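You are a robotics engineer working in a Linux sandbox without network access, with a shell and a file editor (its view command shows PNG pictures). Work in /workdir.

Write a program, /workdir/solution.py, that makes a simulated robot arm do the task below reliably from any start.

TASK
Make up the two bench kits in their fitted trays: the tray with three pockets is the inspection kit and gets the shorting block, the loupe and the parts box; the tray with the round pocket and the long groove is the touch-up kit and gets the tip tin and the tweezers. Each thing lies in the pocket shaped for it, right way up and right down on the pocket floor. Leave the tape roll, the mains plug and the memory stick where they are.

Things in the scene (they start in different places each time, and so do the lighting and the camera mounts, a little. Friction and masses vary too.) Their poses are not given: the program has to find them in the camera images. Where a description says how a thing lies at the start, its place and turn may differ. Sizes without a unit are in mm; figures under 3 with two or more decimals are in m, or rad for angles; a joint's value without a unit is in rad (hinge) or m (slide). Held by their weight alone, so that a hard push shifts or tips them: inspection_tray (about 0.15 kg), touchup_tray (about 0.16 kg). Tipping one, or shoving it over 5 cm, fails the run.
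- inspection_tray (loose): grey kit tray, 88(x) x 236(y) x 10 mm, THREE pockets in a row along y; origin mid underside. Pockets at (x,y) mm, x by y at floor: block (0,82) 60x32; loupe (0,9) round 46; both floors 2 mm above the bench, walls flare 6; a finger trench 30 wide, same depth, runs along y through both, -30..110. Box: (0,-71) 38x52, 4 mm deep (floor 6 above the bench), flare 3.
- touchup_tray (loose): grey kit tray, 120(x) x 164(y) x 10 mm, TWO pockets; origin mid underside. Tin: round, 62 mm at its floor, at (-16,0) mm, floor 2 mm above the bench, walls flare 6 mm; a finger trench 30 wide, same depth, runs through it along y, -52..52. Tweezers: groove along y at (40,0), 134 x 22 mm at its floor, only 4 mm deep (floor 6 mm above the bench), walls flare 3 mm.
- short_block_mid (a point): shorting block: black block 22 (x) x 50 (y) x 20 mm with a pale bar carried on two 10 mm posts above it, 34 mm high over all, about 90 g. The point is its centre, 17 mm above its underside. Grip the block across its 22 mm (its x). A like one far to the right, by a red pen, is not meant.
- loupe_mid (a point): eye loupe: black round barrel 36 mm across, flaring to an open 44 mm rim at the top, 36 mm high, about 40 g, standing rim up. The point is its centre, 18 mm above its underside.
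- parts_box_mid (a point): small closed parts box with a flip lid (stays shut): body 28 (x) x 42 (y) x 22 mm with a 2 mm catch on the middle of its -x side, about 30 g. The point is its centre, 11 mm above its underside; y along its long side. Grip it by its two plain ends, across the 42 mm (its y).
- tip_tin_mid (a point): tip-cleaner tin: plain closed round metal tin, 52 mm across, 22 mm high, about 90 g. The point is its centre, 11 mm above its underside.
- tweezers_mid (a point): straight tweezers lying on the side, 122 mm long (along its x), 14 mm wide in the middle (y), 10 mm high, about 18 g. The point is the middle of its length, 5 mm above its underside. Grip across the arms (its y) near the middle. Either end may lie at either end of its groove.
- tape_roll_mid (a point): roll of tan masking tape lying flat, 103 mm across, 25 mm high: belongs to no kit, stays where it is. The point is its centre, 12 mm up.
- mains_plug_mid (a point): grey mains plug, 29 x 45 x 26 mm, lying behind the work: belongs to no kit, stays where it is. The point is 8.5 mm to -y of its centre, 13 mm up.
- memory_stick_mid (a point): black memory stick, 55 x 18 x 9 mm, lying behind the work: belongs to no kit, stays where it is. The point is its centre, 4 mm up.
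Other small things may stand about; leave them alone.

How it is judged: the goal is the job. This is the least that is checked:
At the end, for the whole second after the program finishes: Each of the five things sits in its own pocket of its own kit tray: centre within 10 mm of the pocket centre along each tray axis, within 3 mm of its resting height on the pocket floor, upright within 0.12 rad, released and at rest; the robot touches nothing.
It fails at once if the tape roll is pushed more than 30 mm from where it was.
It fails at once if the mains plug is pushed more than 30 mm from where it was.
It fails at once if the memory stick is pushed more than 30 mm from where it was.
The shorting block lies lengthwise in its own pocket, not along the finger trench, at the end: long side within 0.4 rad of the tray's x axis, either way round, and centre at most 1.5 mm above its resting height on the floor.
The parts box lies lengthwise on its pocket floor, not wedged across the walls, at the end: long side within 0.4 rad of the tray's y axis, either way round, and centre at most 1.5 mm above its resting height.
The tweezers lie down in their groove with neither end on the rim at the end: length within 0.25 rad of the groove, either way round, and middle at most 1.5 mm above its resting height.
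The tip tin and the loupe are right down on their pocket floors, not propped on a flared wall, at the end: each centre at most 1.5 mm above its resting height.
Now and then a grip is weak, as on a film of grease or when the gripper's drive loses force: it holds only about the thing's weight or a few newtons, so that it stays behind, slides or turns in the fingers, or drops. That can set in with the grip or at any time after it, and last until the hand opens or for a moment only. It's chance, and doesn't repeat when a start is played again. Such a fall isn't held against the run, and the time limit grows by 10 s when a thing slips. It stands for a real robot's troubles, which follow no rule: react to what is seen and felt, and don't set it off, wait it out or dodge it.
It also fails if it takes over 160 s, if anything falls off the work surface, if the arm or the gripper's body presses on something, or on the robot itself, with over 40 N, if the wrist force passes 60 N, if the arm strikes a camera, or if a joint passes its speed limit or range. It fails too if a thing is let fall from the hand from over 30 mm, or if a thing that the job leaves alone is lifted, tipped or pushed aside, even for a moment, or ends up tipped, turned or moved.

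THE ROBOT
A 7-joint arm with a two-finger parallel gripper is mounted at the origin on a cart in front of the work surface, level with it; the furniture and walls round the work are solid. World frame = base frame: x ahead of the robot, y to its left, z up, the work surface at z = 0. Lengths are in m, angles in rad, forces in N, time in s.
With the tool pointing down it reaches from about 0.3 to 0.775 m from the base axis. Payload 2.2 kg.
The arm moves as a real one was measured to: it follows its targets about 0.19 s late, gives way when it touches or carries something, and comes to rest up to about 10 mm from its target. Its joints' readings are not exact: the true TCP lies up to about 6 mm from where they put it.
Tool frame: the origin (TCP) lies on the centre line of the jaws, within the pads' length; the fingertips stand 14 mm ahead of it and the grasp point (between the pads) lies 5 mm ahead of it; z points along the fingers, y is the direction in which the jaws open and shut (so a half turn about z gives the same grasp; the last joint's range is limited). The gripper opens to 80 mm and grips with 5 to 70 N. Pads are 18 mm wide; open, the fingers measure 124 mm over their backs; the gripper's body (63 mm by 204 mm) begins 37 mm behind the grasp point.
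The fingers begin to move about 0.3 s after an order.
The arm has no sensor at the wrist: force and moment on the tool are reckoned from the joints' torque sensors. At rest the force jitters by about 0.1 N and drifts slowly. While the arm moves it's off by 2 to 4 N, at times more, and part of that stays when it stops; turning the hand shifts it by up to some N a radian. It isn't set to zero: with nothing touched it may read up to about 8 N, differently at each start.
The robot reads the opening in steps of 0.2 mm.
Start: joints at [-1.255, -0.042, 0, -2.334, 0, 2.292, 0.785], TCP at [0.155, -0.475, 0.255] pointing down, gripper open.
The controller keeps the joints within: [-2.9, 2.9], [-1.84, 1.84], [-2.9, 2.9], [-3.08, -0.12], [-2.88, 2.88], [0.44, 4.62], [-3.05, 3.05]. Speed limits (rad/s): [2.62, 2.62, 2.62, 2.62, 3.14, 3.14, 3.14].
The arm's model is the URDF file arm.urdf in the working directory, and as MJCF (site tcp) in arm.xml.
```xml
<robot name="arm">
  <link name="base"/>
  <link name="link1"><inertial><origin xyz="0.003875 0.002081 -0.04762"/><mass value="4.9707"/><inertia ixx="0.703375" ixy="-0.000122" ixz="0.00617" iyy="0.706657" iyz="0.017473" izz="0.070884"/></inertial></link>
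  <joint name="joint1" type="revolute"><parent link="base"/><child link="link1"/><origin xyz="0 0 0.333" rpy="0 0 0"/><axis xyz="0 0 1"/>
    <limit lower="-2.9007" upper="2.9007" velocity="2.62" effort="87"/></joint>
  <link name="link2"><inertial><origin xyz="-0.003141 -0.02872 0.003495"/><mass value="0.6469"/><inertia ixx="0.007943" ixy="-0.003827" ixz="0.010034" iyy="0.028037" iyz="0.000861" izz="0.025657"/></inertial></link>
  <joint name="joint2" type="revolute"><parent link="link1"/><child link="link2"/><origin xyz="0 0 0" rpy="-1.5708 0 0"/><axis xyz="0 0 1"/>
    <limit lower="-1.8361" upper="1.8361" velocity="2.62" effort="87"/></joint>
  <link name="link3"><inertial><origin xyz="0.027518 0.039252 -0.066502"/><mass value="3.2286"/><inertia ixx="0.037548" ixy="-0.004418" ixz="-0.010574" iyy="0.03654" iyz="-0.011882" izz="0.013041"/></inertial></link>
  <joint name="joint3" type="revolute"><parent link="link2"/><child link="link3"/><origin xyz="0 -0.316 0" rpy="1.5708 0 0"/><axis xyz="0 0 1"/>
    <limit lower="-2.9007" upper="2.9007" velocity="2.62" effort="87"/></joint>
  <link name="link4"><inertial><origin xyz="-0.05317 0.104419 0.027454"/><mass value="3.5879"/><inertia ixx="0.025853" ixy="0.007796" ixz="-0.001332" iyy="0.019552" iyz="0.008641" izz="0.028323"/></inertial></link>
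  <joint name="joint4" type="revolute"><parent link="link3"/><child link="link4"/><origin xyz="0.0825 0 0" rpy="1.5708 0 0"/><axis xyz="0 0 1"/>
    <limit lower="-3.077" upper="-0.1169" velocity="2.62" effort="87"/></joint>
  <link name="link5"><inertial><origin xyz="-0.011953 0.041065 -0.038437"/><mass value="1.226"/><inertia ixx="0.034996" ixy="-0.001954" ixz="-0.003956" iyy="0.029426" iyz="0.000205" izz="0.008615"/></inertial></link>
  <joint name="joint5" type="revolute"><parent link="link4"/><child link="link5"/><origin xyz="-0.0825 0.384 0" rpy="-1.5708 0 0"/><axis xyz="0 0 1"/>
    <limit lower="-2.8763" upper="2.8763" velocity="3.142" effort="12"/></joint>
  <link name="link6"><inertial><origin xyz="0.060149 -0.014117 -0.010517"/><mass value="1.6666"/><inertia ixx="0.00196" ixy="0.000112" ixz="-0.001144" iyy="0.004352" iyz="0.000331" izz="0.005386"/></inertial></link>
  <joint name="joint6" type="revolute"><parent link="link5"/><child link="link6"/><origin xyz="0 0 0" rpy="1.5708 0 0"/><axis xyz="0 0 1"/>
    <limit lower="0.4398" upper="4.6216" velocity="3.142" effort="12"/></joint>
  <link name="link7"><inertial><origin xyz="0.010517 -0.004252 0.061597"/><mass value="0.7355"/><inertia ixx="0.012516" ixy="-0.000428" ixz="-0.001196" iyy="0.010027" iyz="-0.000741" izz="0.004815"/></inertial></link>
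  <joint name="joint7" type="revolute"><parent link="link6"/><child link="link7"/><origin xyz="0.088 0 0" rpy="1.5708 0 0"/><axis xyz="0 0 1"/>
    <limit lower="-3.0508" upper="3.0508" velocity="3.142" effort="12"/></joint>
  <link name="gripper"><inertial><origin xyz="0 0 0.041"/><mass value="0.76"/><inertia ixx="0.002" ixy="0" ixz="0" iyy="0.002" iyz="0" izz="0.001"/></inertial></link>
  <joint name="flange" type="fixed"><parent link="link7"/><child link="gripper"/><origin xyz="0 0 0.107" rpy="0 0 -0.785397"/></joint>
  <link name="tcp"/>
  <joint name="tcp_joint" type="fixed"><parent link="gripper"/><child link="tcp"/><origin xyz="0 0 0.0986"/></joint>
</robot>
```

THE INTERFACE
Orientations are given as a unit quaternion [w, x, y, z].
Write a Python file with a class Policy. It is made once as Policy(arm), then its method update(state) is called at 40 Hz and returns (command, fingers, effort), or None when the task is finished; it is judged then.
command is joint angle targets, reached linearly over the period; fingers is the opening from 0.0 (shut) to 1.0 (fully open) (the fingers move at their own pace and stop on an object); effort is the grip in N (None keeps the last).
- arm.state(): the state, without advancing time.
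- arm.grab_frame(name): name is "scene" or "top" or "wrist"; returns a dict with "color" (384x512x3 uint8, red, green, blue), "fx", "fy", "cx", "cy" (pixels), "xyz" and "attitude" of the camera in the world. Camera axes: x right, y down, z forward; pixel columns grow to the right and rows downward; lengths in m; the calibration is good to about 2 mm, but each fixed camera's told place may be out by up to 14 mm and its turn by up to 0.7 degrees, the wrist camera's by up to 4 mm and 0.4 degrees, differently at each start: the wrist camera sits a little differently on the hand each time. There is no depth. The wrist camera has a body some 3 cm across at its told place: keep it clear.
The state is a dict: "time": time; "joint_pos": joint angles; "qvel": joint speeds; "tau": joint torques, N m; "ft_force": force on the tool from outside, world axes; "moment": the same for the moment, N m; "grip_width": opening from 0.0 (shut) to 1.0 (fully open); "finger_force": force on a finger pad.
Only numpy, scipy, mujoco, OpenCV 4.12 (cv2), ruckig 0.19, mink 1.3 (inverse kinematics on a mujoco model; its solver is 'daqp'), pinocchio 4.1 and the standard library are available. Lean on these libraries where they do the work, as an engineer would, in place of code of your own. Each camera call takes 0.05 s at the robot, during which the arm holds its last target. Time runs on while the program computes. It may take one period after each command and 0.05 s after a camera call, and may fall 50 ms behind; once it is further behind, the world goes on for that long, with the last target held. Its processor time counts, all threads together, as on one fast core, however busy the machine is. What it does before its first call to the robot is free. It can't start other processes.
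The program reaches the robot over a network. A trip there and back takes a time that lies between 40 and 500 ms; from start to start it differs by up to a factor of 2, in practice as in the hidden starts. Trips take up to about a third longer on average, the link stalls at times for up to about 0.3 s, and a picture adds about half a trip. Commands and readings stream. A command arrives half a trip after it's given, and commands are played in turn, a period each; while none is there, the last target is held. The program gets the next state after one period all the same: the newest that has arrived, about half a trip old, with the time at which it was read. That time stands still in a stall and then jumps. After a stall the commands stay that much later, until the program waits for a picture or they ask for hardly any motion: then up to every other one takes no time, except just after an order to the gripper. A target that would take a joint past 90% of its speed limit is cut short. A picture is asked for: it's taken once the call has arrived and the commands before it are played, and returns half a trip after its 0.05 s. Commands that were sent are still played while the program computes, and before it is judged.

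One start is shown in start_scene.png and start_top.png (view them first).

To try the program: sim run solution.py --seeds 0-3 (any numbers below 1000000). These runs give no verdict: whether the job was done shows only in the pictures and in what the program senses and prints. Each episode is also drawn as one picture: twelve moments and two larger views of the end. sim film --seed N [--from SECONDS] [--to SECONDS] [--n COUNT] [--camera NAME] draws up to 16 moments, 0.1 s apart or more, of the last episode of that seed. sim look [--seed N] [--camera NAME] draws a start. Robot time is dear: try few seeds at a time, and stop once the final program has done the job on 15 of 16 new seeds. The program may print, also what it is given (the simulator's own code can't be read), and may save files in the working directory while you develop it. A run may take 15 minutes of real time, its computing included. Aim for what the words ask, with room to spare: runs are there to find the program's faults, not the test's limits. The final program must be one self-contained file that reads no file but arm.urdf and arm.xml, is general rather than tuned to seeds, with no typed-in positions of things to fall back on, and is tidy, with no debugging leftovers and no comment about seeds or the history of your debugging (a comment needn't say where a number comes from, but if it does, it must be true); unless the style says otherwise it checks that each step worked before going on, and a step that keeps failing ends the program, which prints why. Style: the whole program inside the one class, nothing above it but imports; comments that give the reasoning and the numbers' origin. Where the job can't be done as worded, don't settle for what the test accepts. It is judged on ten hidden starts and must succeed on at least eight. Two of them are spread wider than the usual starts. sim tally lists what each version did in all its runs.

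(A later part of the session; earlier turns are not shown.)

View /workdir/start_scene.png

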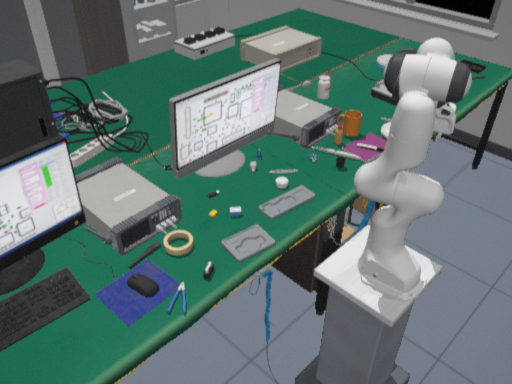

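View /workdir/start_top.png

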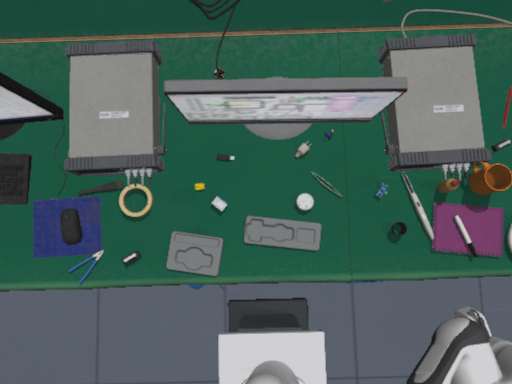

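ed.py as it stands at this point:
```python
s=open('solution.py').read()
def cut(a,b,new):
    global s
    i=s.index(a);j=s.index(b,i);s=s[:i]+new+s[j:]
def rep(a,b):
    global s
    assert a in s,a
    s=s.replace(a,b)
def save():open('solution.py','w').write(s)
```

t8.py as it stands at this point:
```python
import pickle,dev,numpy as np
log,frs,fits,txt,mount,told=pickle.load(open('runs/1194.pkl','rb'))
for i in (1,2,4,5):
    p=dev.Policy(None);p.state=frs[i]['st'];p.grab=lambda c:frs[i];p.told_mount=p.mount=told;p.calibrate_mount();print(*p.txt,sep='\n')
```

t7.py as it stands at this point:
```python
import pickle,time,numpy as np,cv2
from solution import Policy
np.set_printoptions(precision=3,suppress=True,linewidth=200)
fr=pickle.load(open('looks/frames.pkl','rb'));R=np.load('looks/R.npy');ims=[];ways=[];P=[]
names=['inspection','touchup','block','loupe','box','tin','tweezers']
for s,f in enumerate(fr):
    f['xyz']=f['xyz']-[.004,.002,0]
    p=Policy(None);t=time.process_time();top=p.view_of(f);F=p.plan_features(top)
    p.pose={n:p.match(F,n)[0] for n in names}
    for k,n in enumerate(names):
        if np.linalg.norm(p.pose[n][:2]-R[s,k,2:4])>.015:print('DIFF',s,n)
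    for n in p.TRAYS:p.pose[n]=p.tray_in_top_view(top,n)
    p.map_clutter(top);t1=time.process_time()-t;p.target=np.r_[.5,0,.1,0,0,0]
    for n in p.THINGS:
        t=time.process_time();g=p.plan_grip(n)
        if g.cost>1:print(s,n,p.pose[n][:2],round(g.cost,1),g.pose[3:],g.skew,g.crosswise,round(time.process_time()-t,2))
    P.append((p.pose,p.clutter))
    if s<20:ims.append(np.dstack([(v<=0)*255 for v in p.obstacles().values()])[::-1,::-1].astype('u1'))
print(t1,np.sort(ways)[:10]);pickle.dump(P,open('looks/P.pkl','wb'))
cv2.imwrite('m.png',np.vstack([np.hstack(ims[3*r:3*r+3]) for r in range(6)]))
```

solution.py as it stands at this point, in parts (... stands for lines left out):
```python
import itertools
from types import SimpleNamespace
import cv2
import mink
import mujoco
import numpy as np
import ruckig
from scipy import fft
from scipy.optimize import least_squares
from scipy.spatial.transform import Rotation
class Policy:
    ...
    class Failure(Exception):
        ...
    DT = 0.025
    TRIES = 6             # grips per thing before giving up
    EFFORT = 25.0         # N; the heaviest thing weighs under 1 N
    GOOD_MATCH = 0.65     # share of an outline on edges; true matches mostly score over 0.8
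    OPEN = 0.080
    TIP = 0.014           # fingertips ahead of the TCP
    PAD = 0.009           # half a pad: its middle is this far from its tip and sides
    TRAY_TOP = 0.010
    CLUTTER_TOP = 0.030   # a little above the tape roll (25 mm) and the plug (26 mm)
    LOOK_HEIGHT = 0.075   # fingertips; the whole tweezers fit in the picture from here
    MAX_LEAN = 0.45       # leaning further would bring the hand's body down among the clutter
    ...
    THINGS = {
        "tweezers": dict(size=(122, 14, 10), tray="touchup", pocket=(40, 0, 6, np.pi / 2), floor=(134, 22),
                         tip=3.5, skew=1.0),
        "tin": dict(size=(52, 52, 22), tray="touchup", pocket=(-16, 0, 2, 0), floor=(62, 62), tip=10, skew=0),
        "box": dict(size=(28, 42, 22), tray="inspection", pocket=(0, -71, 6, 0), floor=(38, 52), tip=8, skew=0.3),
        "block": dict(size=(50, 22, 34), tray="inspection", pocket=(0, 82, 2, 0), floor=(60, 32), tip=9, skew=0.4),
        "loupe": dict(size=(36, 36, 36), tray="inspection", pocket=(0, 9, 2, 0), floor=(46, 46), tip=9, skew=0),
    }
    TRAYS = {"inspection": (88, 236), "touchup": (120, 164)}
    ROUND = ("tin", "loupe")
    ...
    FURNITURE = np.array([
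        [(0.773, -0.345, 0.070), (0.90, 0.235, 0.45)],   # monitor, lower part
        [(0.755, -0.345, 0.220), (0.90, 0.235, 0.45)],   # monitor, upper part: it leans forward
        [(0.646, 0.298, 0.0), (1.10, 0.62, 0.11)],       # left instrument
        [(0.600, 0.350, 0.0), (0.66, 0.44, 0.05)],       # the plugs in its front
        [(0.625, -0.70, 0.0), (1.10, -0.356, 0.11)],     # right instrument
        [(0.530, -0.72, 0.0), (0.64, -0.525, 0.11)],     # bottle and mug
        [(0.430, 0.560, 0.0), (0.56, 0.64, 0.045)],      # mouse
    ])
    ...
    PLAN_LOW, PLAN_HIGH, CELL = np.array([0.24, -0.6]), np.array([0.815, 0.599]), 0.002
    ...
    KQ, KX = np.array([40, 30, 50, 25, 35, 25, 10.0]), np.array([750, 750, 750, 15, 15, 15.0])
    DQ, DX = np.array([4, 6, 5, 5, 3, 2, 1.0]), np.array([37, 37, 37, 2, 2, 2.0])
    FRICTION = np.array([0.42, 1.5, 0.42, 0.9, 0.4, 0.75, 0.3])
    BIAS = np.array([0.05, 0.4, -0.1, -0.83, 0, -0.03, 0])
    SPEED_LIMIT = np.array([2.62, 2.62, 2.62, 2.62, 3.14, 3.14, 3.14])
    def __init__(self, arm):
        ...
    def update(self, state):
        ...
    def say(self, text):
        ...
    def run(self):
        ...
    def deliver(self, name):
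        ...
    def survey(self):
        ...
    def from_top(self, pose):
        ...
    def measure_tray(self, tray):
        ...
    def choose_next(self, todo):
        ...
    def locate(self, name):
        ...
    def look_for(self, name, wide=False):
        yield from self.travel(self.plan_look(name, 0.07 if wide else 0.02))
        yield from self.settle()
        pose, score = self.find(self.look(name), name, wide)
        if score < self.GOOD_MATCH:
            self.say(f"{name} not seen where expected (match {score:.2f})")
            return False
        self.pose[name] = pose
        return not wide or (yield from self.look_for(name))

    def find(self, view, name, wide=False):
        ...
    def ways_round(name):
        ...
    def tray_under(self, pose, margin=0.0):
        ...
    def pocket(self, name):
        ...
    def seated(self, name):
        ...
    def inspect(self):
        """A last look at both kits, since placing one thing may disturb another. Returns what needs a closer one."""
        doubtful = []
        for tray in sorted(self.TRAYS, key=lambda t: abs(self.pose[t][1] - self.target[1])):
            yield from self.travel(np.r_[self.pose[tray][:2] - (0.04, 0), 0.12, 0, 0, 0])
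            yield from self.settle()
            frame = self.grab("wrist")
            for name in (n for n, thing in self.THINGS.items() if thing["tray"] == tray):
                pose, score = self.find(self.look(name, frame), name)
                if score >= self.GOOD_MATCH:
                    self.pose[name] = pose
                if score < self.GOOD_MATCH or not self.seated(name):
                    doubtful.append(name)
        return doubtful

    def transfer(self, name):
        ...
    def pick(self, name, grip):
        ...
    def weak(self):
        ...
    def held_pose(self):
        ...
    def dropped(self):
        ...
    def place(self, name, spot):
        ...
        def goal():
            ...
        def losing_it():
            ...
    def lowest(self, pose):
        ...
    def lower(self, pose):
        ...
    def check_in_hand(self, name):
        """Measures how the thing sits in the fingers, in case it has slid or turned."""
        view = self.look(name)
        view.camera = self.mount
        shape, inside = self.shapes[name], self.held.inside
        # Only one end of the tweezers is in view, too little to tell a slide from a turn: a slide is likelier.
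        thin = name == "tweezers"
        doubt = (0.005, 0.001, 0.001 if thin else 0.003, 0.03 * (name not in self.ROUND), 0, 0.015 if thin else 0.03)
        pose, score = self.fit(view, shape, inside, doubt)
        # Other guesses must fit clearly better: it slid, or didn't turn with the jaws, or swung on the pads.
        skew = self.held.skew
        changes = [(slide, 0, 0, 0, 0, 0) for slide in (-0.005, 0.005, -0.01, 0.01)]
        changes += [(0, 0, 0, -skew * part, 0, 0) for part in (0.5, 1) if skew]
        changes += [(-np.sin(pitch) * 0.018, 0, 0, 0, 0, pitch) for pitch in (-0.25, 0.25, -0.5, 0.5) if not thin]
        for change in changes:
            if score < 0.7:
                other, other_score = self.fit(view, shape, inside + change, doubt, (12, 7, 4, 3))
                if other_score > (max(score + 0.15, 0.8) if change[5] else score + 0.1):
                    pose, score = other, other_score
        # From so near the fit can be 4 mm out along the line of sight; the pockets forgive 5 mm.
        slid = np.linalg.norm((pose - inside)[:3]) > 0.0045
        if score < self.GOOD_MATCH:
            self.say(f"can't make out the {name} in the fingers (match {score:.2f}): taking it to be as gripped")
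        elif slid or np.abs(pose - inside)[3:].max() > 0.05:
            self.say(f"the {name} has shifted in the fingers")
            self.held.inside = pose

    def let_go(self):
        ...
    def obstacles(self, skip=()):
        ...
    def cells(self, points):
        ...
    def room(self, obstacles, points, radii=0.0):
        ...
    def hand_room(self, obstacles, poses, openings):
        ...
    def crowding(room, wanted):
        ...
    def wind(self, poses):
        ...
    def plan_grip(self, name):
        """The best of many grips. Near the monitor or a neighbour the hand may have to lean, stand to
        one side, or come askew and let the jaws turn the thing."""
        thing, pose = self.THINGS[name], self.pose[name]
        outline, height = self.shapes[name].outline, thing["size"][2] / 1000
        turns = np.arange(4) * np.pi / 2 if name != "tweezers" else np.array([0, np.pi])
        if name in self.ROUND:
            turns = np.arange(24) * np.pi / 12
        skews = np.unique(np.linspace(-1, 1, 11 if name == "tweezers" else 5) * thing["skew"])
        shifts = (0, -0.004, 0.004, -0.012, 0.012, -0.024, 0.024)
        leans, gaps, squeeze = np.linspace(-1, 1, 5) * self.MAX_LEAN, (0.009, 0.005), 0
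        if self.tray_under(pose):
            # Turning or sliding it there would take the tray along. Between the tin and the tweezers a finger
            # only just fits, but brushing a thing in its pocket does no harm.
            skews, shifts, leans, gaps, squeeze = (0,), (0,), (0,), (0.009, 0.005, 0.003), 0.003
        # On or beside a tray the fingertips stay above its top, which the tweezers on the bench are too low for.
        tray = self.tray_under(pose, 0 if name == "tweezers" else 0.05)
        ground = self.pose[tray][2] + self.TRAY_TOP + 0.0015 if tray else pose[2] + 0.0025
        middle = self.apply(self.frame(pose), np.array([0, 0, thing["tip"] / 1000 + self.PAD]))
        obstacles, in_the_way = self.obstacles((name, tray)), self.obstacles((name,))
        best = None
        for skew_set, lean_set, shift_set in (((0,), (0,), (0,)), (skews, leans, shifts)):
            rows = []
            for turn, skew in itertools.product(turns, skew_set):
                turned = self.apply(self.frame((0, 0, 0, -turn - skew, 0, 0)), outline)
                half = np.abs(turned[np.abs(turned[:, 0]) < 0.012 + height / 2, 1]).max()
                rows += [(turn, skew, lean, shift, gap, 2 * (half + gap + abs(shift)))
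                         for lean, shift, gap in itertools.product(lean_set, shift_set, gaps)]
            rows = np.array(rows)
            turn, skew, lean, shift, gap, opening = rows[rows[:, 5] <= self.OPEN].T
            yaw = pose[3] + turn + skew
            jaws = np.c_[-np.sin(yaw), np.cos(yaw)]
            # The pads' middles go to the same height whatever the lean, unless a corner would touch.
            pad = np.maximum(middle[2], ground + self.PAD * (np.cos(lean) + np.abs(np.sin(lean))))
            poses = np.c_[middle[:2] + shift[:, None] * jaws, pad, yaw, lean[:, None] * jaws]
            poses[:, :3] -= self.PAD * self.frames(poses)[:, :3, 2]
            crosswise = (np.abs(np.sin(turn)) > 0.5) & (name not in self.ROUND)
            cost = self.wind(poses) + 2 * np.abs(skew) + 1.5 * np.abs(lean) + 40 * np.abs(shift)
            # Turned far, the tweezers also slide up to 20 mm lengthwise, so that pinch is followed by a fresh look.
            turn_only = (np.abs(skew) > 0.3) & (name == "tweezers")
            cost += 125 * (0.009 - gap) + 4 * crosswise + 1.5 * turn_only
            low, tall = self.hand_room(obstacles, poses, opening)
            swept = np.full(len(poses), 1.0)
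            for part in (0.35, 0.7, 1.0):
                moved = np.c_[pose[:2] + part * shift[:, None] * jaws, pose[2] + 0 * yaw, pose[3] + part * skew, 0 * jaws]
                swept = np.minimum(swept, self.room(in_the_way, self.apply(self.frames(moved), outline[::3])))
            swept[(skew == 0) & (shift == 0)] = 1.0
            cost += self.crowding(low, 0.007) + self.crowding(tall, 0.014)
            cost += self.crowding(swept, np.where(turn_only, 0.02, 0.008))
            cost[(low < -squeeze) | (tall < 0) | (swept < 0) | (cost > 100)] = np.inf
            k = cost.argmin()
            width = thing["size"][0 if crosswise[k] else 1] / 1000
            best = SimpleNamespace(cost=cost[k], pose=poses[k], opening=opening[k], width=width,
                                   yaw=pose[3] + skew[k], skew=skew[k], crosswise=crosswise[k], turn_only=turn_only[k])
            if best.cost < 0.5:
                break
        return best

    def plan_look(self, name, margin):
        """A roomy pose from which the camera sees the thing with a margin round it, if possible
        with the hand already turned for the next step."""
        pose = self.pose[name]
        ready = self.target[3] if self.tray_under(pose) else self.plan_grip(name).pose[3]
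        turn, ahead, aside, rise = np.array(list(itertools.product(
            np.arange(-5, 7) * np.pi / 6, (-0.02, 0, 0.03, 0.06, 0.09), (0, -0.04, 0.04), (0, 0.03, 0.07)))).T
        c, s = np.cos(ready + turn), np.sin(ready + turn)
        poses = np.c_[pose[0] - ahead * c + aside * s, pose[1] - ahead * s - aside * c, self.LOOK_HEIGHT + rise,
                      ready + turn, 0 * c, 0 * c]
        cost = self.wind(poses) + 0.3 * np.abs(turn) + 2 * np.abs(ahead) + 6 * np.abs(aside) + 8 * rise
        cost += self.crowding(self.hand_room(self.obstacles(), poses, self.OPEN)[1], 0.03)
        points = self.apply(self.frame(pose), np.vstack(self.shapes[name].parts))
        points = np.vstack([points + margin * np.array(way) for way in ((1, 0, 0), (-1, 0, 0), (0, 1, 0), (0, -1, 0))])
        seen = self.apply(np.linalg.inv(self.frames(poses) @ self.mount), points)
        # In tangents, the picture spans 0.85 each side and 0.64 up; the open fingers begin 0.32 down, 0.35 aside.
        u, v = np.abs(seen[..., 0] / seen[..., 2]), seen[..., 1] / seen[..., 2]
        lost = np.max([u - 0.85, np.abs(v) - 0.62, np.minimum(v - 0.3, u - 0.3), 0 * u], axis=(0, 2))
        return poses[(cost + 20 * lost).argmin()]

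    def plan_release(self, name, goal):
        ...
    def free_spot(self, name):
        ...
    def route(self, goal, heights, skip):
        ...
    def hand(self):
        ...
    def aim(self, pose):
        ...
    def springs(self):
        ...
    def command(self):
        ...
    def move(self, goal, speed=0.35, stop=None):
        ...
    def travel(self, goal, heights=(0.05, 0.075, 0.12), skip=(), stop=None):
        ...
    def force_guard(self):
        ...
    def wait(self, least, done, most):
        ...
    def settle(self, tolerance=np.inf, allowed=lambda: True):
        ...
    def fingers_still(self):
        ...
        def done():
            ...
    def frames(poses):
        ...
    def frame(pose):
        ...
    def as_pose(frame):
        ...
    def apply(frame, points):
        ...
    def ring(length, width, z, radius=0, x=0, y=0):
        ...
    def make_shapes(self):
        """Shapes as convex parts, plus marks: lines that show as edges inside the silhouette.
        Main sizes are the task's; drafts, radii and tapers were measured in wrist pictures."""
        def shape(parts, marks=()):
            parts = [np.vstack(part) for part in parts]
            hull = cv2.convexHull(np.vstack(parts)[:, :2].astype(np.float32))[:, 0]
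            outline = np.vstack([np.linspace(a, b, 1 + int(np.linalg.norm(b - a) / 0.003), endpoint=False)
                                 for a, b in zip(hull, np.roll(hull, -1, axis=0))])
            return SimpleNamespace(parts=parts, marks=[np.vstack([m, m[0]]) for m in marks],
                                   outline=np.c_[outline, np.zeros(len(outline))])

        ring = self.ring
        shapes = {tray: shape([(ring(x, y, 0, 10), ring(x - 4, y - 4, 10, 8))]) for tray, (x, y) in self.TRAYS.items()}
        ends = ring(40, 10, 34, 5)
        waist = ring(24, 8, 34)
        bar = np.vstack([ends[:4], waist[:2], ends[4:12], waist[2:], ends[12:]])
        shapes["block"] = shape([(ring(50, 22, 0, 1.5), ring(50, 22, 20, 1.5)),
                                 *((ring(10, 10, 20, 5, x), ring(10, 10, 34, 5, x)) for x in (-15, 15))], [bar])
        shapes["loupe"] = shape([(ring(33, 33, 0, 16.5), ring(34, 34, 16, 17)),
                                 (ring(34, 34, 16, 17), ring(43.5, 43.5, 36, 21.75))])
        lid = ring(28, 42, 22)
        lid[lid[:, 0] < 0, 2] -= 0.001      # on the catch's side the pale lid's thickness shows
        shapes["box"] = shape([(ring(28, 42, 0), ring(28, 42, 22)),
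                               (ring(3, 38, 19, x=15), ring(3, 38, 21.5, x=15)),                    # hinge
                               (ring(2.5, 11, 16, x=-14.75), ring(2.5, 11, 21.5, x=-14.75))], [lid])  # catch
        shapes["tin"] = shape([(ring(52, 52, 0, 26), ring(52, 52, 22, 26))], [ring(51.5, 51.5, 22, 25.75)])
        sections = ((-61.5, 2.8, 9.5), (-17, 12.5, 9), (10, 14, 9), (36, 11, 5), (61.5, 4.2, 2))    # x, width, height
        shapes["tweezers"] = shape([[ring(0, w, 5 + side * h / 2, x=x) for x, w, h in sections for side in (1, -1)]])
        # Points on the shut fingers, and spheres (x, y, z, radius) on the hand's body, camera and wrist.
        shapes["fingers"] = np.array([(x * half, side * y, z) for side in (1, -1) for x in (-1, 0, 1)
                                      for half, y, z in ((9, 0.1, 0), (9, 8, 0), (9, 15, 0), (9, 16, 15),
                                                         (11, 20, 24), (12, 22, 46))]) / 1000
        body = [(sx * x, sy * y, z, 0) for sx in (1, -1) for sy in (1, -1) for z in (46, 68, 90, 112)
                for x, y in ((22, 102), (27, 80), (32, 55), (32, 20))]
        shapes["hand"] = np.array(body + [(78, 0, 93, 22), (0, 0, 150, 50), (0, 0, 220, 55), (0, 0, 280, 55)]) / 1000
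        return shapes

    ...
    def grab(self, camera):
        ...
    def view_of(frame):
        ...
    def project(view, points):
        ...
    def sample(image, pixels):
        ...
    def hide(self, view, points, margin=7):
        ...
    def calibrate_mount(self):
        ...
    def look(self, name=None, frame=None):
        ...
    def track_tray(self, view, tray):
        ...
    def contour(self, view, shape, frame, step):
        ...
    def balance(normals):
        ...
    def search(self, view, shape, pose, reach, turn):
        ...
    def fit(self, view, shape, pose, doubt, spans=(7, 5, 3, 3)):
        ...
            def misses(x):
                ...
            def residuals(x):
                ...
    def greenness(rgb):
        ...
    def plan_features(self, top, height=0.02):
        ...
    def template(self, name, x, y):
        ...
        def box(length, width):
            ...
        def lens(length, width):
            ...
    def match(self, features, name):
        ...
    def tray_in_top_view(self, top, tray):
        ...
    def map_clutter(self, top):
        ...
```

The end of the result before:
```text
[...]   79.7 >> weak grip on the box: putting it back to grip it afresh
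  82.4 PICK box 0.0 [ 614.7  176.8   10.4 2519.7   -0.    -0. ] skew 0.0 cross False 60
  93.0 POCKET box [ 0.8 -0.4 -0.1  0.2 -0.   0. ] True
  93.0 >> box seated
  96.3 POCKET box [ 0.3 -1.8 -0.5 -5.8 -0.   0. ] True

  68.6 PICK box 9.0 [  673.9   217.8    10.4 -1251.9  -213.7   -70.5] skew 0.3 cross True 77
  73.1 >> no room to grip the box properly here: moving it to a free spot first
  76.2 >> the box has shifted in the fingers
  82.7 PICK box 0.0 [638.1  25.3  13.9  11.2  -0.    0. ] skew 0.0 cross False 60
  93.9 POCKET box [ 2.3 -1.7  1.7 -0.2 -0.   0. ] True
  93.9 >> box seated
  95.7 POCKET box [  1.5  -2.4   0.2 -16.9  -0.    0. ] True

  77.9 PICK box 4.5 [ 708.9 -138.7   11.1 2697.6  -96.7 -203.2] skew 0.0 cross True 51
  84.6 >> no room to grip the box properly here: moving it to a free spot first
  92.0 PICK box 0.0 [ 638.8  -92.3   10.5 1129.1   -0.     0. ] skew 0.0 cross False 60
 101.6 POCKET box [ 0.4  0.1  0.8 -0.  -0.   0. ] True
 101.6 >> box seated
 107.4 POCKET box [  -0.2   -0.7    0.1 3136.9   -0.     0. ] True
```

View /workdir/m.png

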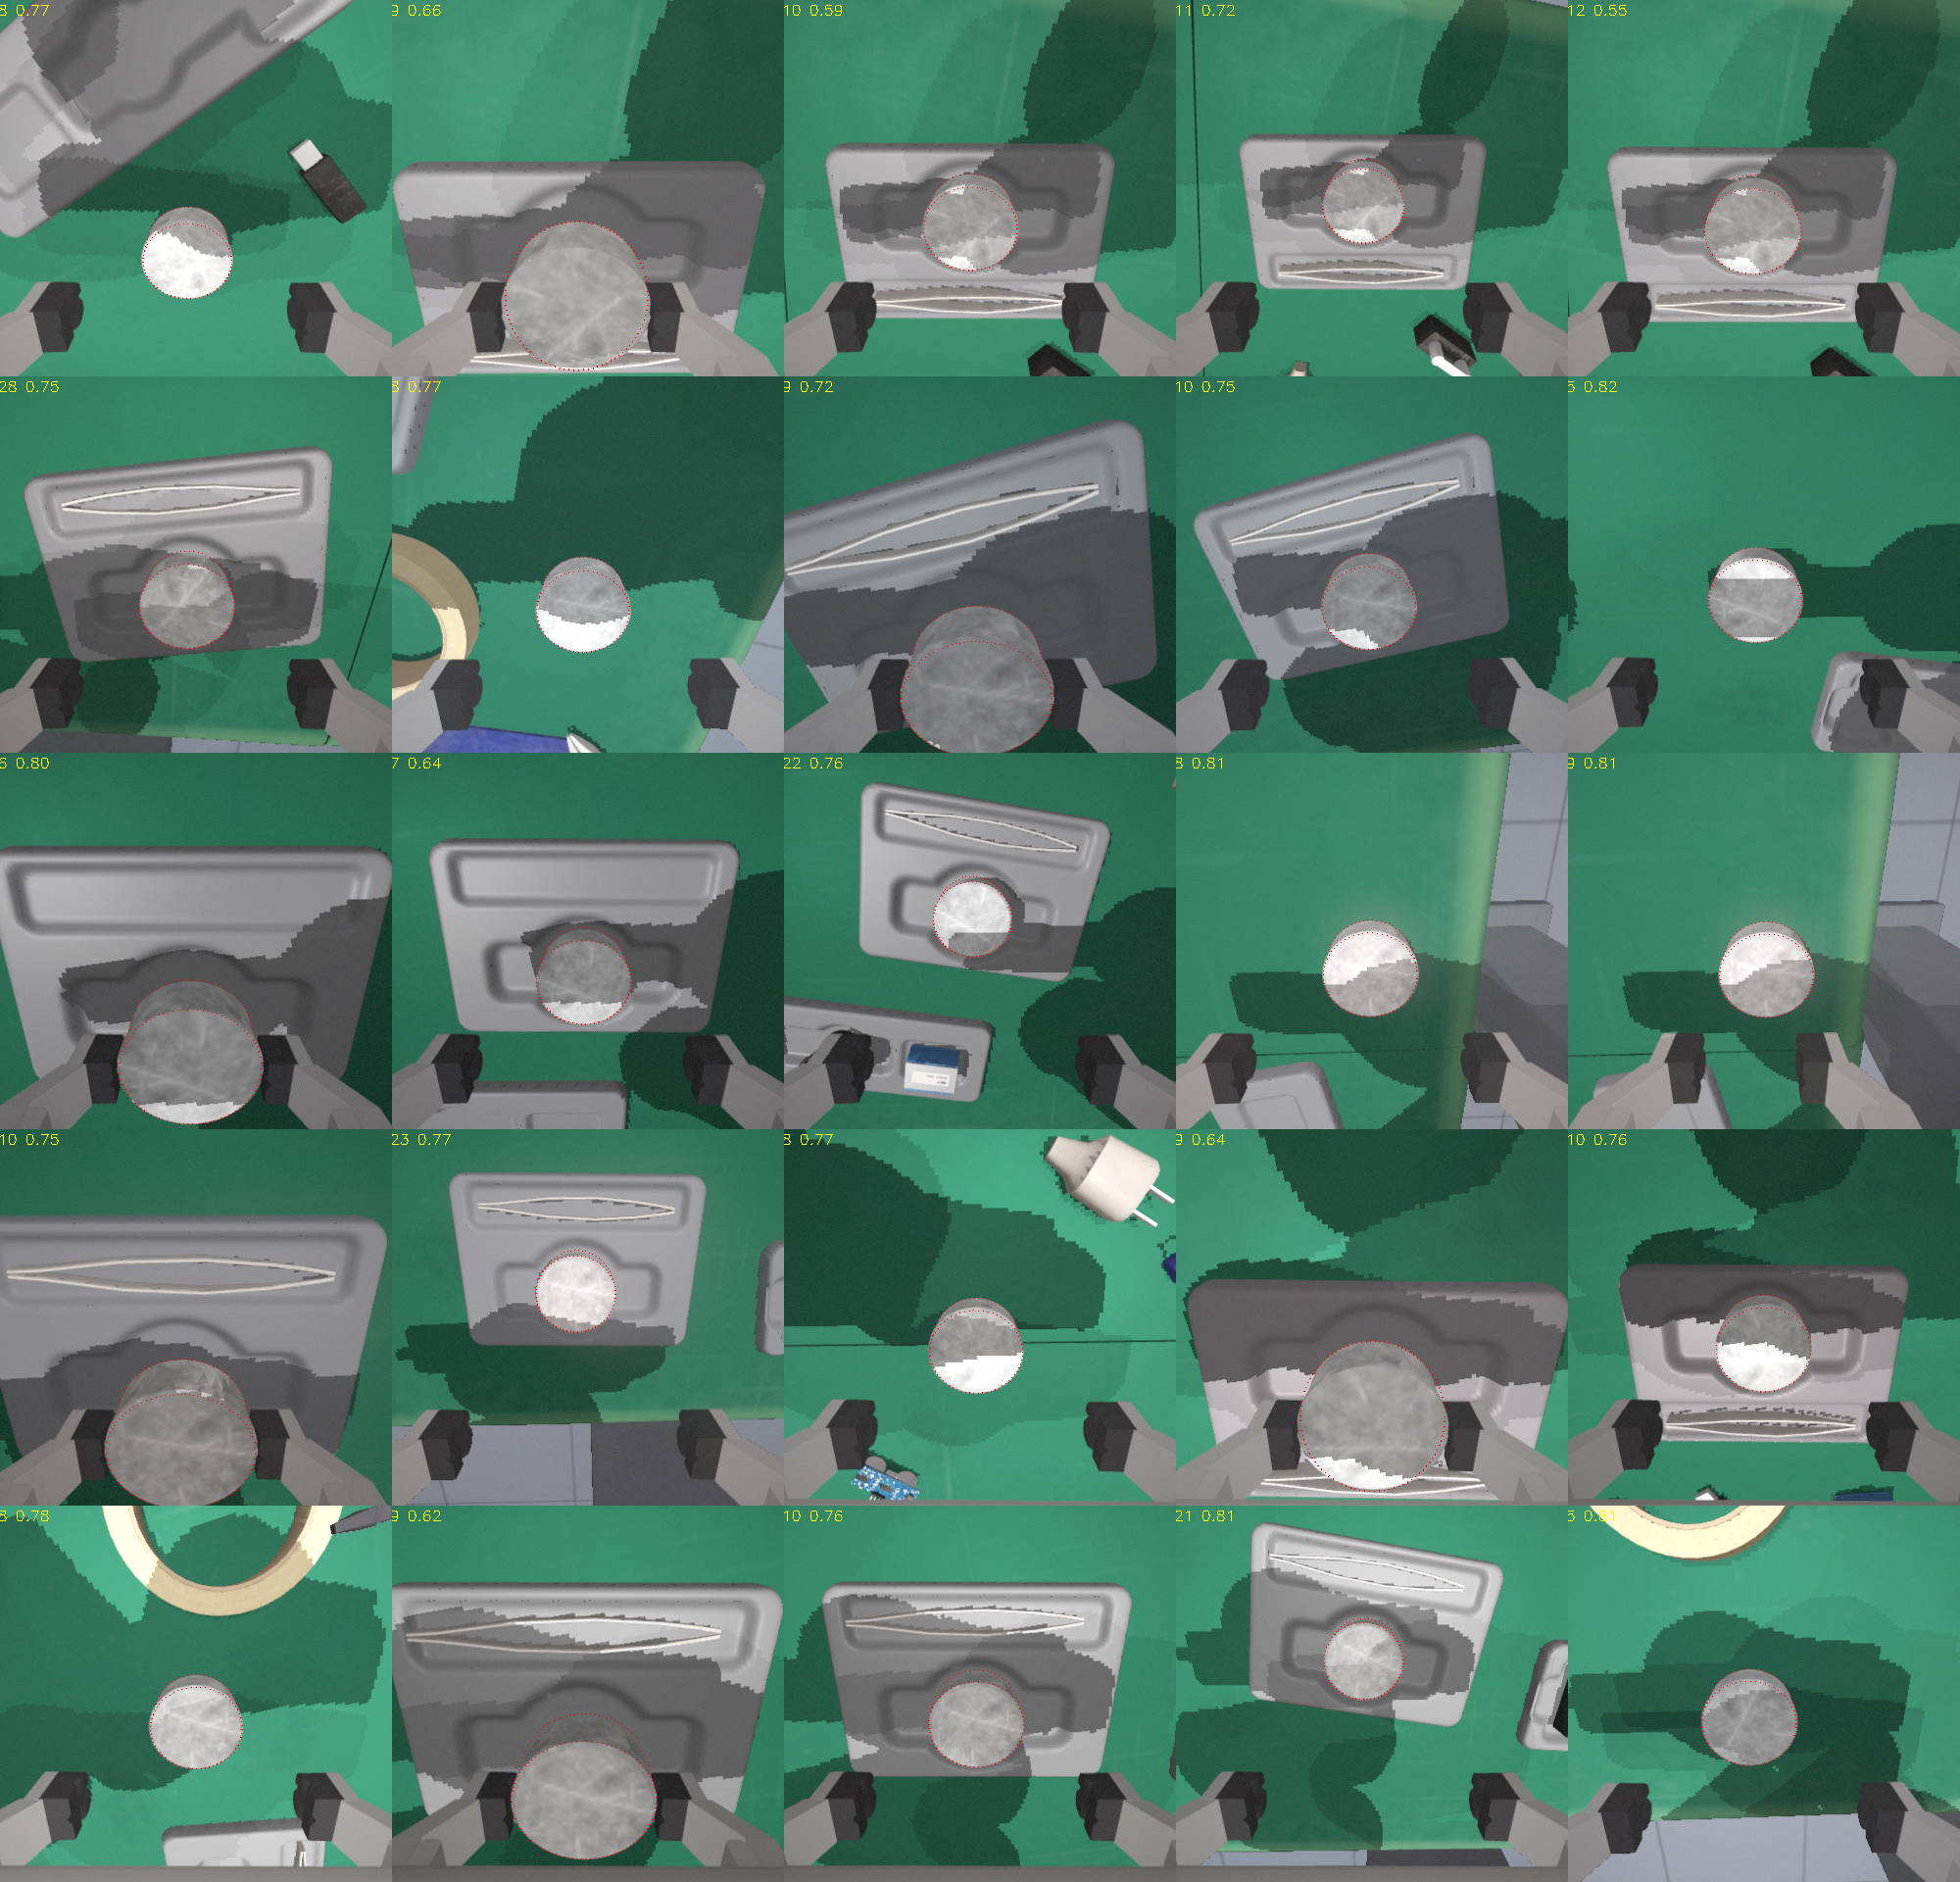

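```bash
cd /workdir && cat > z.py <<'E'
import pickle,numpy as np,cv2
from solution import Policy
ims=[]
for k,i in [('0131',8),('2570',8),('4228',8),('2311',5),('5613',10),('0131',10),('4228',23),('4573',10)]:
    log,frs,fits,txt,mount,told=pickle.load(open(f'old/{k}.pkl','rb'));f=frs[i]
    p=Policy(None);p.state=f['st'];p.mount=mount;p.told_mount=told;p.pose={k:v.copy() for k,v in f['pose'].items()};p.clutter=np.zeros(p.plan_xy.shape[:2],'u1');p.grab=lambda c:f
    p.bench_z=np.mean([p.pose[t][2] for t in p.TRAYS]);v=p.look('tin');pose,q=p.find(v,'tin')
    uv=p.contour(v,p.shapes['tin'],p.frame(pose),8)[1];c=uv.mean(0).astype(int)-62
    im=cv2.resize(f['color'][c[1]:c[1]+124,c[0]:c[0]+124,::-1],None,fx=4,fy=4,interpolation=cv2.INTER_CUBIC)
    for u in uv:cv2.circle(im,tuple(((u-c+.5)*4).astype(int).tolist()),1,(0,0,255),-1)
    ims.append(im)
cv2.imwrite('m.png',np.vstack([np.hstack(ims[:4]),np.hstack(ims[4:])]))
E
python z.py
```

View /workdir/m.png

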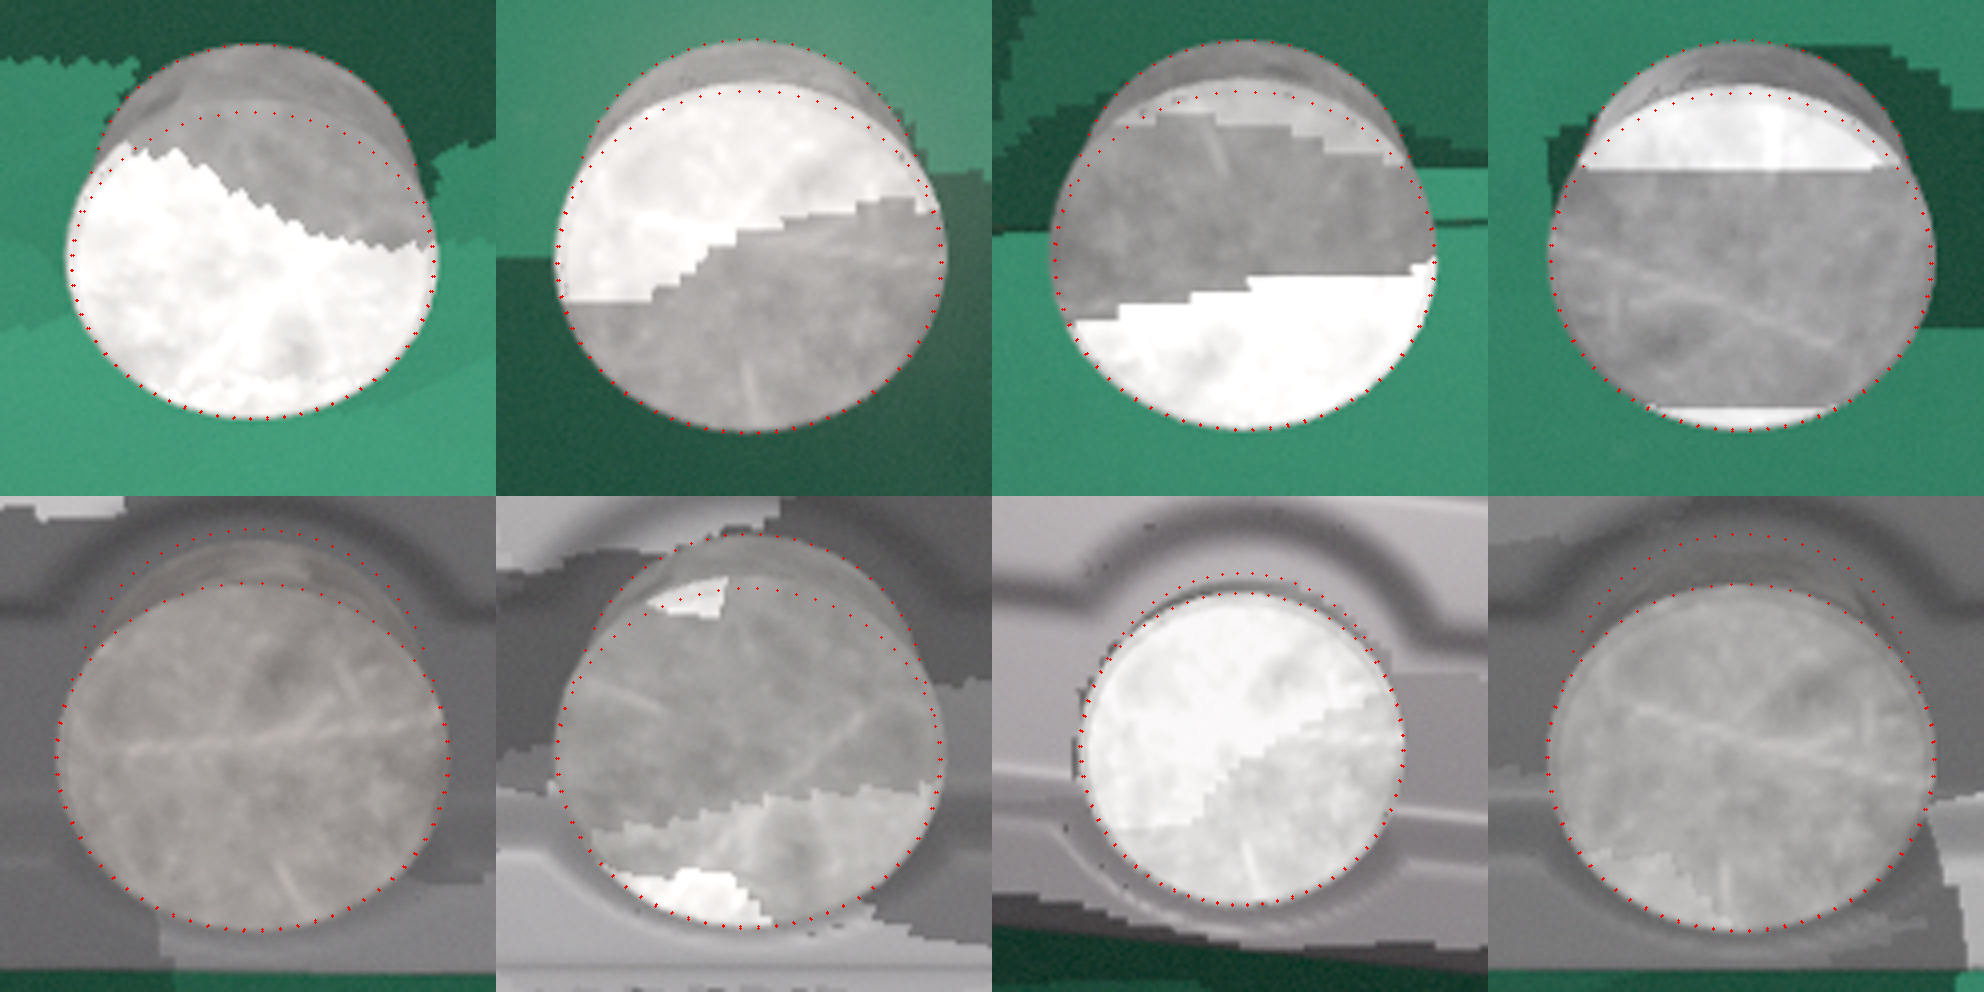

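```bash
cd /workdir && cat > z2.py <<'E'
import pickle,numpy as np,cv2,glob,itertools
from solution import Policy
from types import SimpleNamespace as N
np.set_printoptions(precision=2,suppress=True,linewidth=200)
C=[]
for fn in sorted(glob.glob('old/*.pkl')):
    log,frs,fits,txt,mount,told=pickle.load(open(fn,'rb'))
    for i in sorted({k for k,n,_,q in fits if n=='tin' and q>.4}):
        f=frs[i]
        if f['held']:continue
        p=Policy(None);p.state=f['st'];p.mount=mount;p.told_mount=told;p.pose={k:v.copy() for k,v in f['pose'].items()};p.clutter=np.zeros(p.plan_xy.shape[:2],'u1');p.grab=lambda c:f
        p.bench_z=np.mean([p.pose[t][2] for t in p.TRAYS]);v=p.look('tin');pose,q=p.find(v,'tin')
        on=bool(p.tray_under(pose))
        if q>.5:C.append((p,v,pose,on))
for b,l,z in itertools.product((46,47.5,49),(52,52.6),(20,21,22)):
    R=[]
    for p,v,pose,on in C:
        r=p.ring;sh=N(parts=[np.vstack([r(b,b,0,b/2),r(l,l,z,l/2),r(l,l,22,l/2)])],marks=[np.vstack([r(l,l,z,l/2),r(l,l,z,l/2)[0]])])
        o,q=p.fit(v,sh,pose,(.01,.01,.004,0,0,0));g=p.pocket('tin')
        R.append((on,q,(o[2]-(g[2,3] if on else p.bench_z))*1e3))
    R=np.array(R);on=R[:,0]>0;print(b,l,z,'tray',R[on,1].mean().round(2),R[on,1].min().round(2),R[on,2].mean().round(1),R[on,2].std().round(1),'bench',R[~on,1].mean().round(2),R[~on,1].min().round(2),R[~on,2].mean().round(1))
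E
python z2.py
```

```text
46 52 20 tray 0.71 0.42 2.5 0.7 bench 0.63 0.52 2.7
46 52 21 tray 0.78 0.51 1.8 0.4 bench 0.76 0.67 2.6
46 52 22 tray 0.77 0.51 1.4 0.4 bench 0.75 0.67 2.2
46 52.6 20 tray 0.71 0.43 0.8 0.5 bench 0.64 0.53 1.3
46 52.6 21 tray 0.78 0.5 0.1 0.4 bench 0.76 0.67 1.0
46 52.6 22 tray 0.78 0.51 -0.3 0.4 bench 0.76 0.67 0.6
47.5 52 20 tray 0.72 0.47 2.4 0.5 bench 0.68 0.62 2.6
47.5 52 21 tray 0.79 0.58 1.8 0.4 bench 0.82 0.74 2.7
47.5 52 22 tray 0.79 0.59 1.5 0.5 bench 0.84 0.75 2.4
47.5 52.6 20 tray 0.71 0.42 1.0 0.7 bench 0.69 0.63 1.7
47.5 52.6 21 tray 0.78 0.53 0.3 0.7 bench 0.77 0.68 1.1
47.5 52.6 22 tray 0.78 0.5 -0.2 0.6 bench 0.79 0.68 0.7
49 52 20 tray 0.74 0.5 2.4 0.6 bench 0.76 0.7 2.5
49 52 21 tray 0.81 0.62 1.9 0.4 bench 0.94 0.86 2.7
49 52 22 tray 0.81 0.63 1.5 0.5 bench 0.94 0.86 2.4
49 52.6 20 tray 0.73 0.49 0.9 0.6 bench 0.76 0.71 1.4
49 52.6 21 tray 0.81 0.62 0.2 0.5 bench 0.92 0.87 1.3
49 52.6 22 tray 0.81 0.63 -0.2 0.5 bench 0.93 0.87 1.0
```

```bash
cd /workdir && sed -i 's/(46,47.5,49),(52,52.6),(20,21,22)/(49,49.7,50.3,51),(52.6,53),(21.6,)/' z2.py && echo "
    if b==49.7 and l==53:print(np.sort(R[on,1]))" >> z2.py && python z2.py
```

```text
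49 52.6 21.6 tray 0.81 0.62 -0.0 0.6 bench 0.93 0.87 1.1
49 53 21.6 tray 0.81 0.63 -1.1 0.7 bench 0.89 0.84 0.1
49.7 52.6 21.6 tray 0.8 0.62 -0.1 0.5 bench 0.93 0.86 1.0
49.7 53 21.6 tray 0.81 0.62 -1.2 0.6 bench 0.94 0.87 0.1
[0.62 0.67 0.67 0.68 0.68 0.7  0.7  0.75 0.78 0.78 0.79 0.79 0.8  0.81 0.81 0.81 0.82 0.82 0.83 0.84 0.85 0.88 0.89 0.9  0.92 0.92 0.92 0.93 0.93 0.94]
50.3 52.6 21.6 tray 0.8 0.64 -0.2 0.4 bench 0.94 0.86 0.7
50.3 53 21.6 tray 0.8 0.62 -1.3 0.5 bench 0.93 0.86 -0.1
51 52.6 21.6 tray 0.8 0.64 -0.4 0.3 bench 0.93 0.86 0.3
51 53 21.6 tray 0.8 0.64 -1.4 0.4 bench 0.94 0.86 -0.5
```

```bash
cd /workdir && python - <<'E'
from ed import *
rep('''shapes["tin"] = shape([(ring(52, 52, 0, 26), ring(52, 52, 22, 26))], [ring(51.5, 51.5, 22, 25.75)])''','''tin_lid = ring(52.6, 52.6, 21.6, 26.3)
        shapes["tin"] = shape([(ring(50.4, 50.4, 0, 25.2), tin_lid)], [tin_lid])''')
save()
E
cat > null.py <<'E'
import pickle,numpy as np,cv2,glob,itertools
from solution import Policy
np.set_printoptions(precision=2,suppress=True,linewidth=200)
R={}
for fn in sorted(glob.glob('old/*.pkl')):
    log,frs,fits,txt,mount,told=pickle.load(open(fn,'rb'))
    for i,f in enumerate(frs):
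        if f['held'] or f['name']!='wrist' or i<5 or not any(k==i and n in Policy.TRAYS for k,n,_,_ in fits):continue
        tray=[n for k,n,_,_ in fits if k==i and n in Policy.TRAYS][0]
        for n,t in Policy.THINGS.items():
            if t['tray']!=tray:continue
            p=Policy(None);p.state=f['st'];p.mount=mount;p.told_mount=told;p.pose={k:v.copy() for k,v in f['pose'].items()};p.clutter=np.zeros(p.plan_xy.shape[:2],'u1');p.grab=lambda c:f
            p.bench_z=np.mean([p.pose[t][2] for t in p.TRAYS]);there=bool(p.tray_under(p.pose[n]))
            if there and not any(k==i and m==n for k,m,_,_ in fits):continue
            if not there:p.pose[n]=p.as_pose(p.pocket(n))
            pose,q=p.find(p.look(n),n);R.setdefault((n,there),[]).append(q)
for k in sorted(R):print(k,np.sort(R[k]))
E
python null.py; python inh.py 'old/*.pkl' tin
```

```text
('block', False) [0.02 0.03 0.05 0.08 0.09 0.13 0.15 0.2  0.22 0.34]
('block', True) [0.7  0.7  0.76 0.77 0.77 0.78 0.85 0.86 0.86 0.86 0.87 0.89 0.89 0.9  0.93 0.94 0.94 0.97 0.98 0.98 0.98 1.   1.   1.  ]
('box', False) [0.   0.   0.02 0.08 0.15 0.15 0.16 0.16 0.17 0.2  0.26]
('box', True) [0.78 0.79 0.82 0.83 0.84 0.85 0.87 0.89 0.89 0.92 0.93 0.94 0.95 0.95 0.96 0.96 0.97 0.97 0.99 0.99 0.99 1.   1.   1.   1.  ]
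('loupe', False) [0.02 0.02 0.03 0.04 0.06 0.07 0.08 0.1  0.1  0.1  0.11 0.11 0.12 0.13 0.14 0.17 0.19 0.33]
('loupe', True) [0.53 0.57 0.63 0.79 0.8  0.86 0.91 0.91 0.97 0.97 1.   1.   1.   1.   1.   1.   1.   1.   1.   1.   1.   1.   1.   1.   1.   1.  ]
('tin', False) [0.01 0.02 0.02 0.03 0.04 0.08 0.1  0.14 0.19]
('tin', True) [0.06 0.07 0.08 0.12 0.15 0.16 0.23 0.63 0.65 0.67 0.68 0.69 0.7  0.7  0.76 0.76 0.78 0.78 0.79 0.79 0.8  0.81 0.81 0.82 0.82 0.83 0.84 0.84 0.86 0.86 0.87 0.88 0.89 0.92 0.92 0.92 0.93]
('tweezers', False) [0.32 0.34 0.37]
('tweezers', True) [0.72 0.84 0.85 0.86 0.88 0.89 0.9  0.92 0.92 0.92 0.93 0.93 0.94 0.96 0.97 0.98 0.98 0.98 0.99 0.99 1.   1.   1.   1.   1.   1.  ]
  28.7 s  can't make out the tin in the fingers (match 0.49): taking it to be as gripped
0131 9 tin [49. 52. 49. 46. 15. 40. 40. 21. 66.] [ 1.9  0.   1.2  0.   0.  -4.3] [0. 0. 0. 0. 0. 0.] 1.29
1194 9 tin [75.] [ 0.9  0.3  1.   0.   0.  -2.7] [0. 0. 0. 0. 0. 0.] 0.13
2311 6 tin [85.] [-0.4  0.1  0.4  0.   0.  -1.5] [0. 0. 0. 0. 0. 0.] 0.15
2570 10 tin [80.] [-0.2  0.2  0.9  0.   0.   2.7] [0. 0. 0. 0. 0. 0.] 0.12
  30.1 s  can't make out the tin in the fingers (match 0.61): taking it to be as gripped
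4228 9 tin [61. 58. 58. 13. 16. 46. 40. 26. 63.] [ 1.3  0.1  0.8  0.   0.  15. ] [0. 0. 0. 0. 0. 0.] 0.92
  28.0 s  can't make out the tin in the fingers (match 0.63): taking it to be as gripped
4573 9 tin [63. 64. 62. 22. 63. 15. 28. 29. 26.] [-0.1 -0.1  0.2  0.   0.   1.1] [0. 0. 0. 0. 0. 0.] 1.0
5368 6 tin [80.] [-0.   0.1  0.1  0.   0.  -0.5] [0. 0. 0. 0. 0. 0.] 0.11
  30.3 s  can't make out the tin in the fingers (match 0.64): taking it to be as gripped
5613 9 tin [64. 65. 64. 21.  2. 32. 28.  3. 17.] [-0.   0.2  0.4  0.   0.   8.7] [0. 0. 0. 0. 0. 0.] 0.99
5832 9 tin [71.] [ 1.7 -0.   0.6  0.   0.  17.2] [0. 0. 0. 0. 0. 0.] 0.19
6547 9 tin [66. 69. 64. 14.  4. 19. 21.  2. 27.] [-0.2  0.2  0.4  0.   0.   2.1] [0. 0. 0. 0. 0. 0.] 1.17
8709 19 tin [71.] [-0.2  0.3 -0.   0.   0.  14.5] [0. 0. 0. 0. 0. 0.] 0.14
9932 6 tin [75.] [-0.  -0.2  0.4  0.   0.  -5.2] [0. 0. 0. 0. 0. 0.] 0.12
```

```bash
cd /workdir && python - <<'E'
from ed import *
rep('''        if score < self.GOOD_MATCH:
            self.say(f"{name} not seen where expected (match {score:.2f})")
            return False
        self.pose[name] = pose
        return not wide or (yield from self.look_for(name))
''','''        if not self.recognised(name, score):
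            self.say(f"{name} not seen where expected (match {score:.2f})")
            return False
        self.pose[name] = pose
        if wide:
            yield from self.look_for(name)
        return True

    def recognised(self, name, score):
        """The grey tin over the grey tray shows only part of its outline; an empty pocket scores under 0.4."""
        return score > (0.5 if name == "tin" else self.GOOD_MATCH)
''')
rep("self.plan_look(name, 0.07 if wide else 0.02)","self.plan_look(name, wide)")
rep("def plan_look(self, name, margin):","def plan_look(self, name, wide):")
rep('''        pose = self.pose[name]
        ready =''','''        pose = self.pose[name]
        margin, rises = (0.07, (0.07, 0.11)) if wide else (0.02, (0, 0.03, 0.07))
        ready =''')
rep("(0, -0.04, 0.04), (0, 0.03, 0.07)))).T","(0, -0.04, 0.04), rises))).T")
rep('''                if score >= self.GOOD_MATCH:
                    self.pose[name] = pose
                if score < self.GOOD_MATCH or not self.seated(name):
''','''                if self.recognised(name, score):
                    self.pose[name] = pose
                if not (self.recognised(name, score) and self.seated(name)):
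''')
rep('''        if score < self.GOOD_MATCH:
            self.say(f"can't make out the {name} in''','''        if not self.recognised(name, score):
            self.say(f"can't make out the {name} in''')
save()
E
cat > t8.py <<'E'
import pickle,numpy as np,re
np.set_printoptions(precision=3,suppress=True,linewidth=200)
src=open('solution.py').read().replace("            if best.cost < 0.5:","            self.dbg=np.r_[turn[k],skew[k],lean[k],shift[k],gap[k],low[k],tall[k],swept[k]]\n            if best.cost < 0.5:")
def mk(s):
    g={};exec(s,g);return g['Policy'](None)
a,b=mk(src),mk(re.sub(r"\d+ \* crosswise","200 * crosswise",src))
for s,(pose,cl) in enumerate(pickle.load(open('looks/P.pkl','rb'))):
    for p in (a,b):p.pose=pose;p.clutter=cl;p.target=np.r_[.5,0,.1,0,0,0]
    for n in a.THINGS:
        g=a.plan_grip(n)
        if g.crosswise or g.cost>6:
            h=b.plan_grip(n);print(s,n,pose[n][[0,1,3]],round(g.cost,1),g.crosswise,a.dbg,'\n      proper',round(h.cost,1),b.dbg)
E
python t8.py
```

```text
2 tweezers [ 0.692 -0.08   1.466] 7.3 False [ 0.    -0.6   -0.45   0.004  0.005  0.006  0.01   0.011] 
      proper 7.3 [ 0.    -0.6   -0.45   0.004  0.005  0.006  0.01   0.011]
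8 box [ 0.632  0.256 -0.262] 5.4 True [4.712 0.15  0.    0.012 0.005 0.022 0.014 0.044] 
      proper 7.0 [ 0.     0.3   -0.45   0.004  0.009  0.016  0.004  0.04 ]
10 box [ 0.662  0.24  -0.524] 5.0 True [ 1.571  0.    -0.45  -0.004  0.009  0.019  0.013  0.051] 
      proper inf [ 0.    -0.3   -0.45   0.     0.009  0.006 -0.045  0.05 ]
19 tweezers [0.546 0.414 1.466] 17.5 False [0.    0.    0.45  0.024 0.005 0.002 0.002 0.004] 
      proper 17.5 [0.    0.    0.45  0.024 0.005 0.002 0.002 0.004]
31 box [0.682 0.22  0.   ] 8.3 True [ 4.712  0.3   -0.225  0.     0.009  0.019  0.006  0.049] 
      proper inf [ 0.    -0.3   -0.45   0.     0.009  0.009 -0.03   0.05 ]
34 box [ 0.706 -0.14   1.047] 4.9 True [1.571 0.15  0.225 0.    0.009 0.008 0.021 0.022] 
      proper 6.0 [ 0.    -0.3   -0.45   0.004  0.009  0.006  0.005  0.026]
35 tweezers [ 0.678 -0.152  1.466] 9.5 False [ 0.    -0.6   -0.45  -0.012  0.009  0.004  0.012  0.008] 
      proper 9.5 [ 0.    -0.6   -0.45  -0.012  0.009  0.004  0.012  0.008]
36 box [0.718 0.062 1.047] 5.2 True [1.571 0.3   0.225 0.    0.009 0.008 0.022 0.028] 
      proper inf [ 0.    -0.3   -0.45   0.     0.009  0.002 -0.01   0.029]
38 tweezers [0.654 0.162 0.524] 10.8 False [ 0.    -0.2    0.    -0.024  0.005  0.009  0.015  0.   ] 
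      proper 10.8 [ 0.    -0.2    0.    -0.024  0.005  0.009  0.015  0.   ]
40 block [ 0.558  0.406 -0.785] 4.8 True [ 1.571  0.    -0.45   0.     0.009  0.007  0.013  1.   ] 
      proper 13.3 [ 0.     0.    -0.225  0.     0.005  0.     0.007  1.   ]
47 box [ 0.692 -0.162 -1.309] 4.7 True [ 1.571  0.    -0.45   0.     0.009  0.024  0.026  1.   ] 
      proper 9.9 [ 0.     0.3   -0.45  -0.004  0.009  0.01   0.001  0.037]
50 tweezers [ 0.704 -0.014  1.152] 9.4 False [ 0.    -0.4   -0.45   0.004  0.005  0.006  0.006  0.01 ] 
      proper 9.4 [ 0.    -0.4   -0.45   0.004  0.005  0.006  0.006  0.01 ]
54 block [ 0.714  0.038 -1.309] 4.8 True [4.712 0.    0.225 0.    0.009 0.006 0.023 1.   ] 
      proper inf [ 0.    -0.4   -0.45   0.     0.009  0.001 -0.045  0.023]
79 block [ 0.542  0.428 -1.309] 4.4 True [ 1.571  0.    -0.225  0.     0.009  0.017  0.022  1.   ] 
      proper 10.1 [3.142 0.    0.45  0.    0.005 0.002 0.005 1.   ]
```

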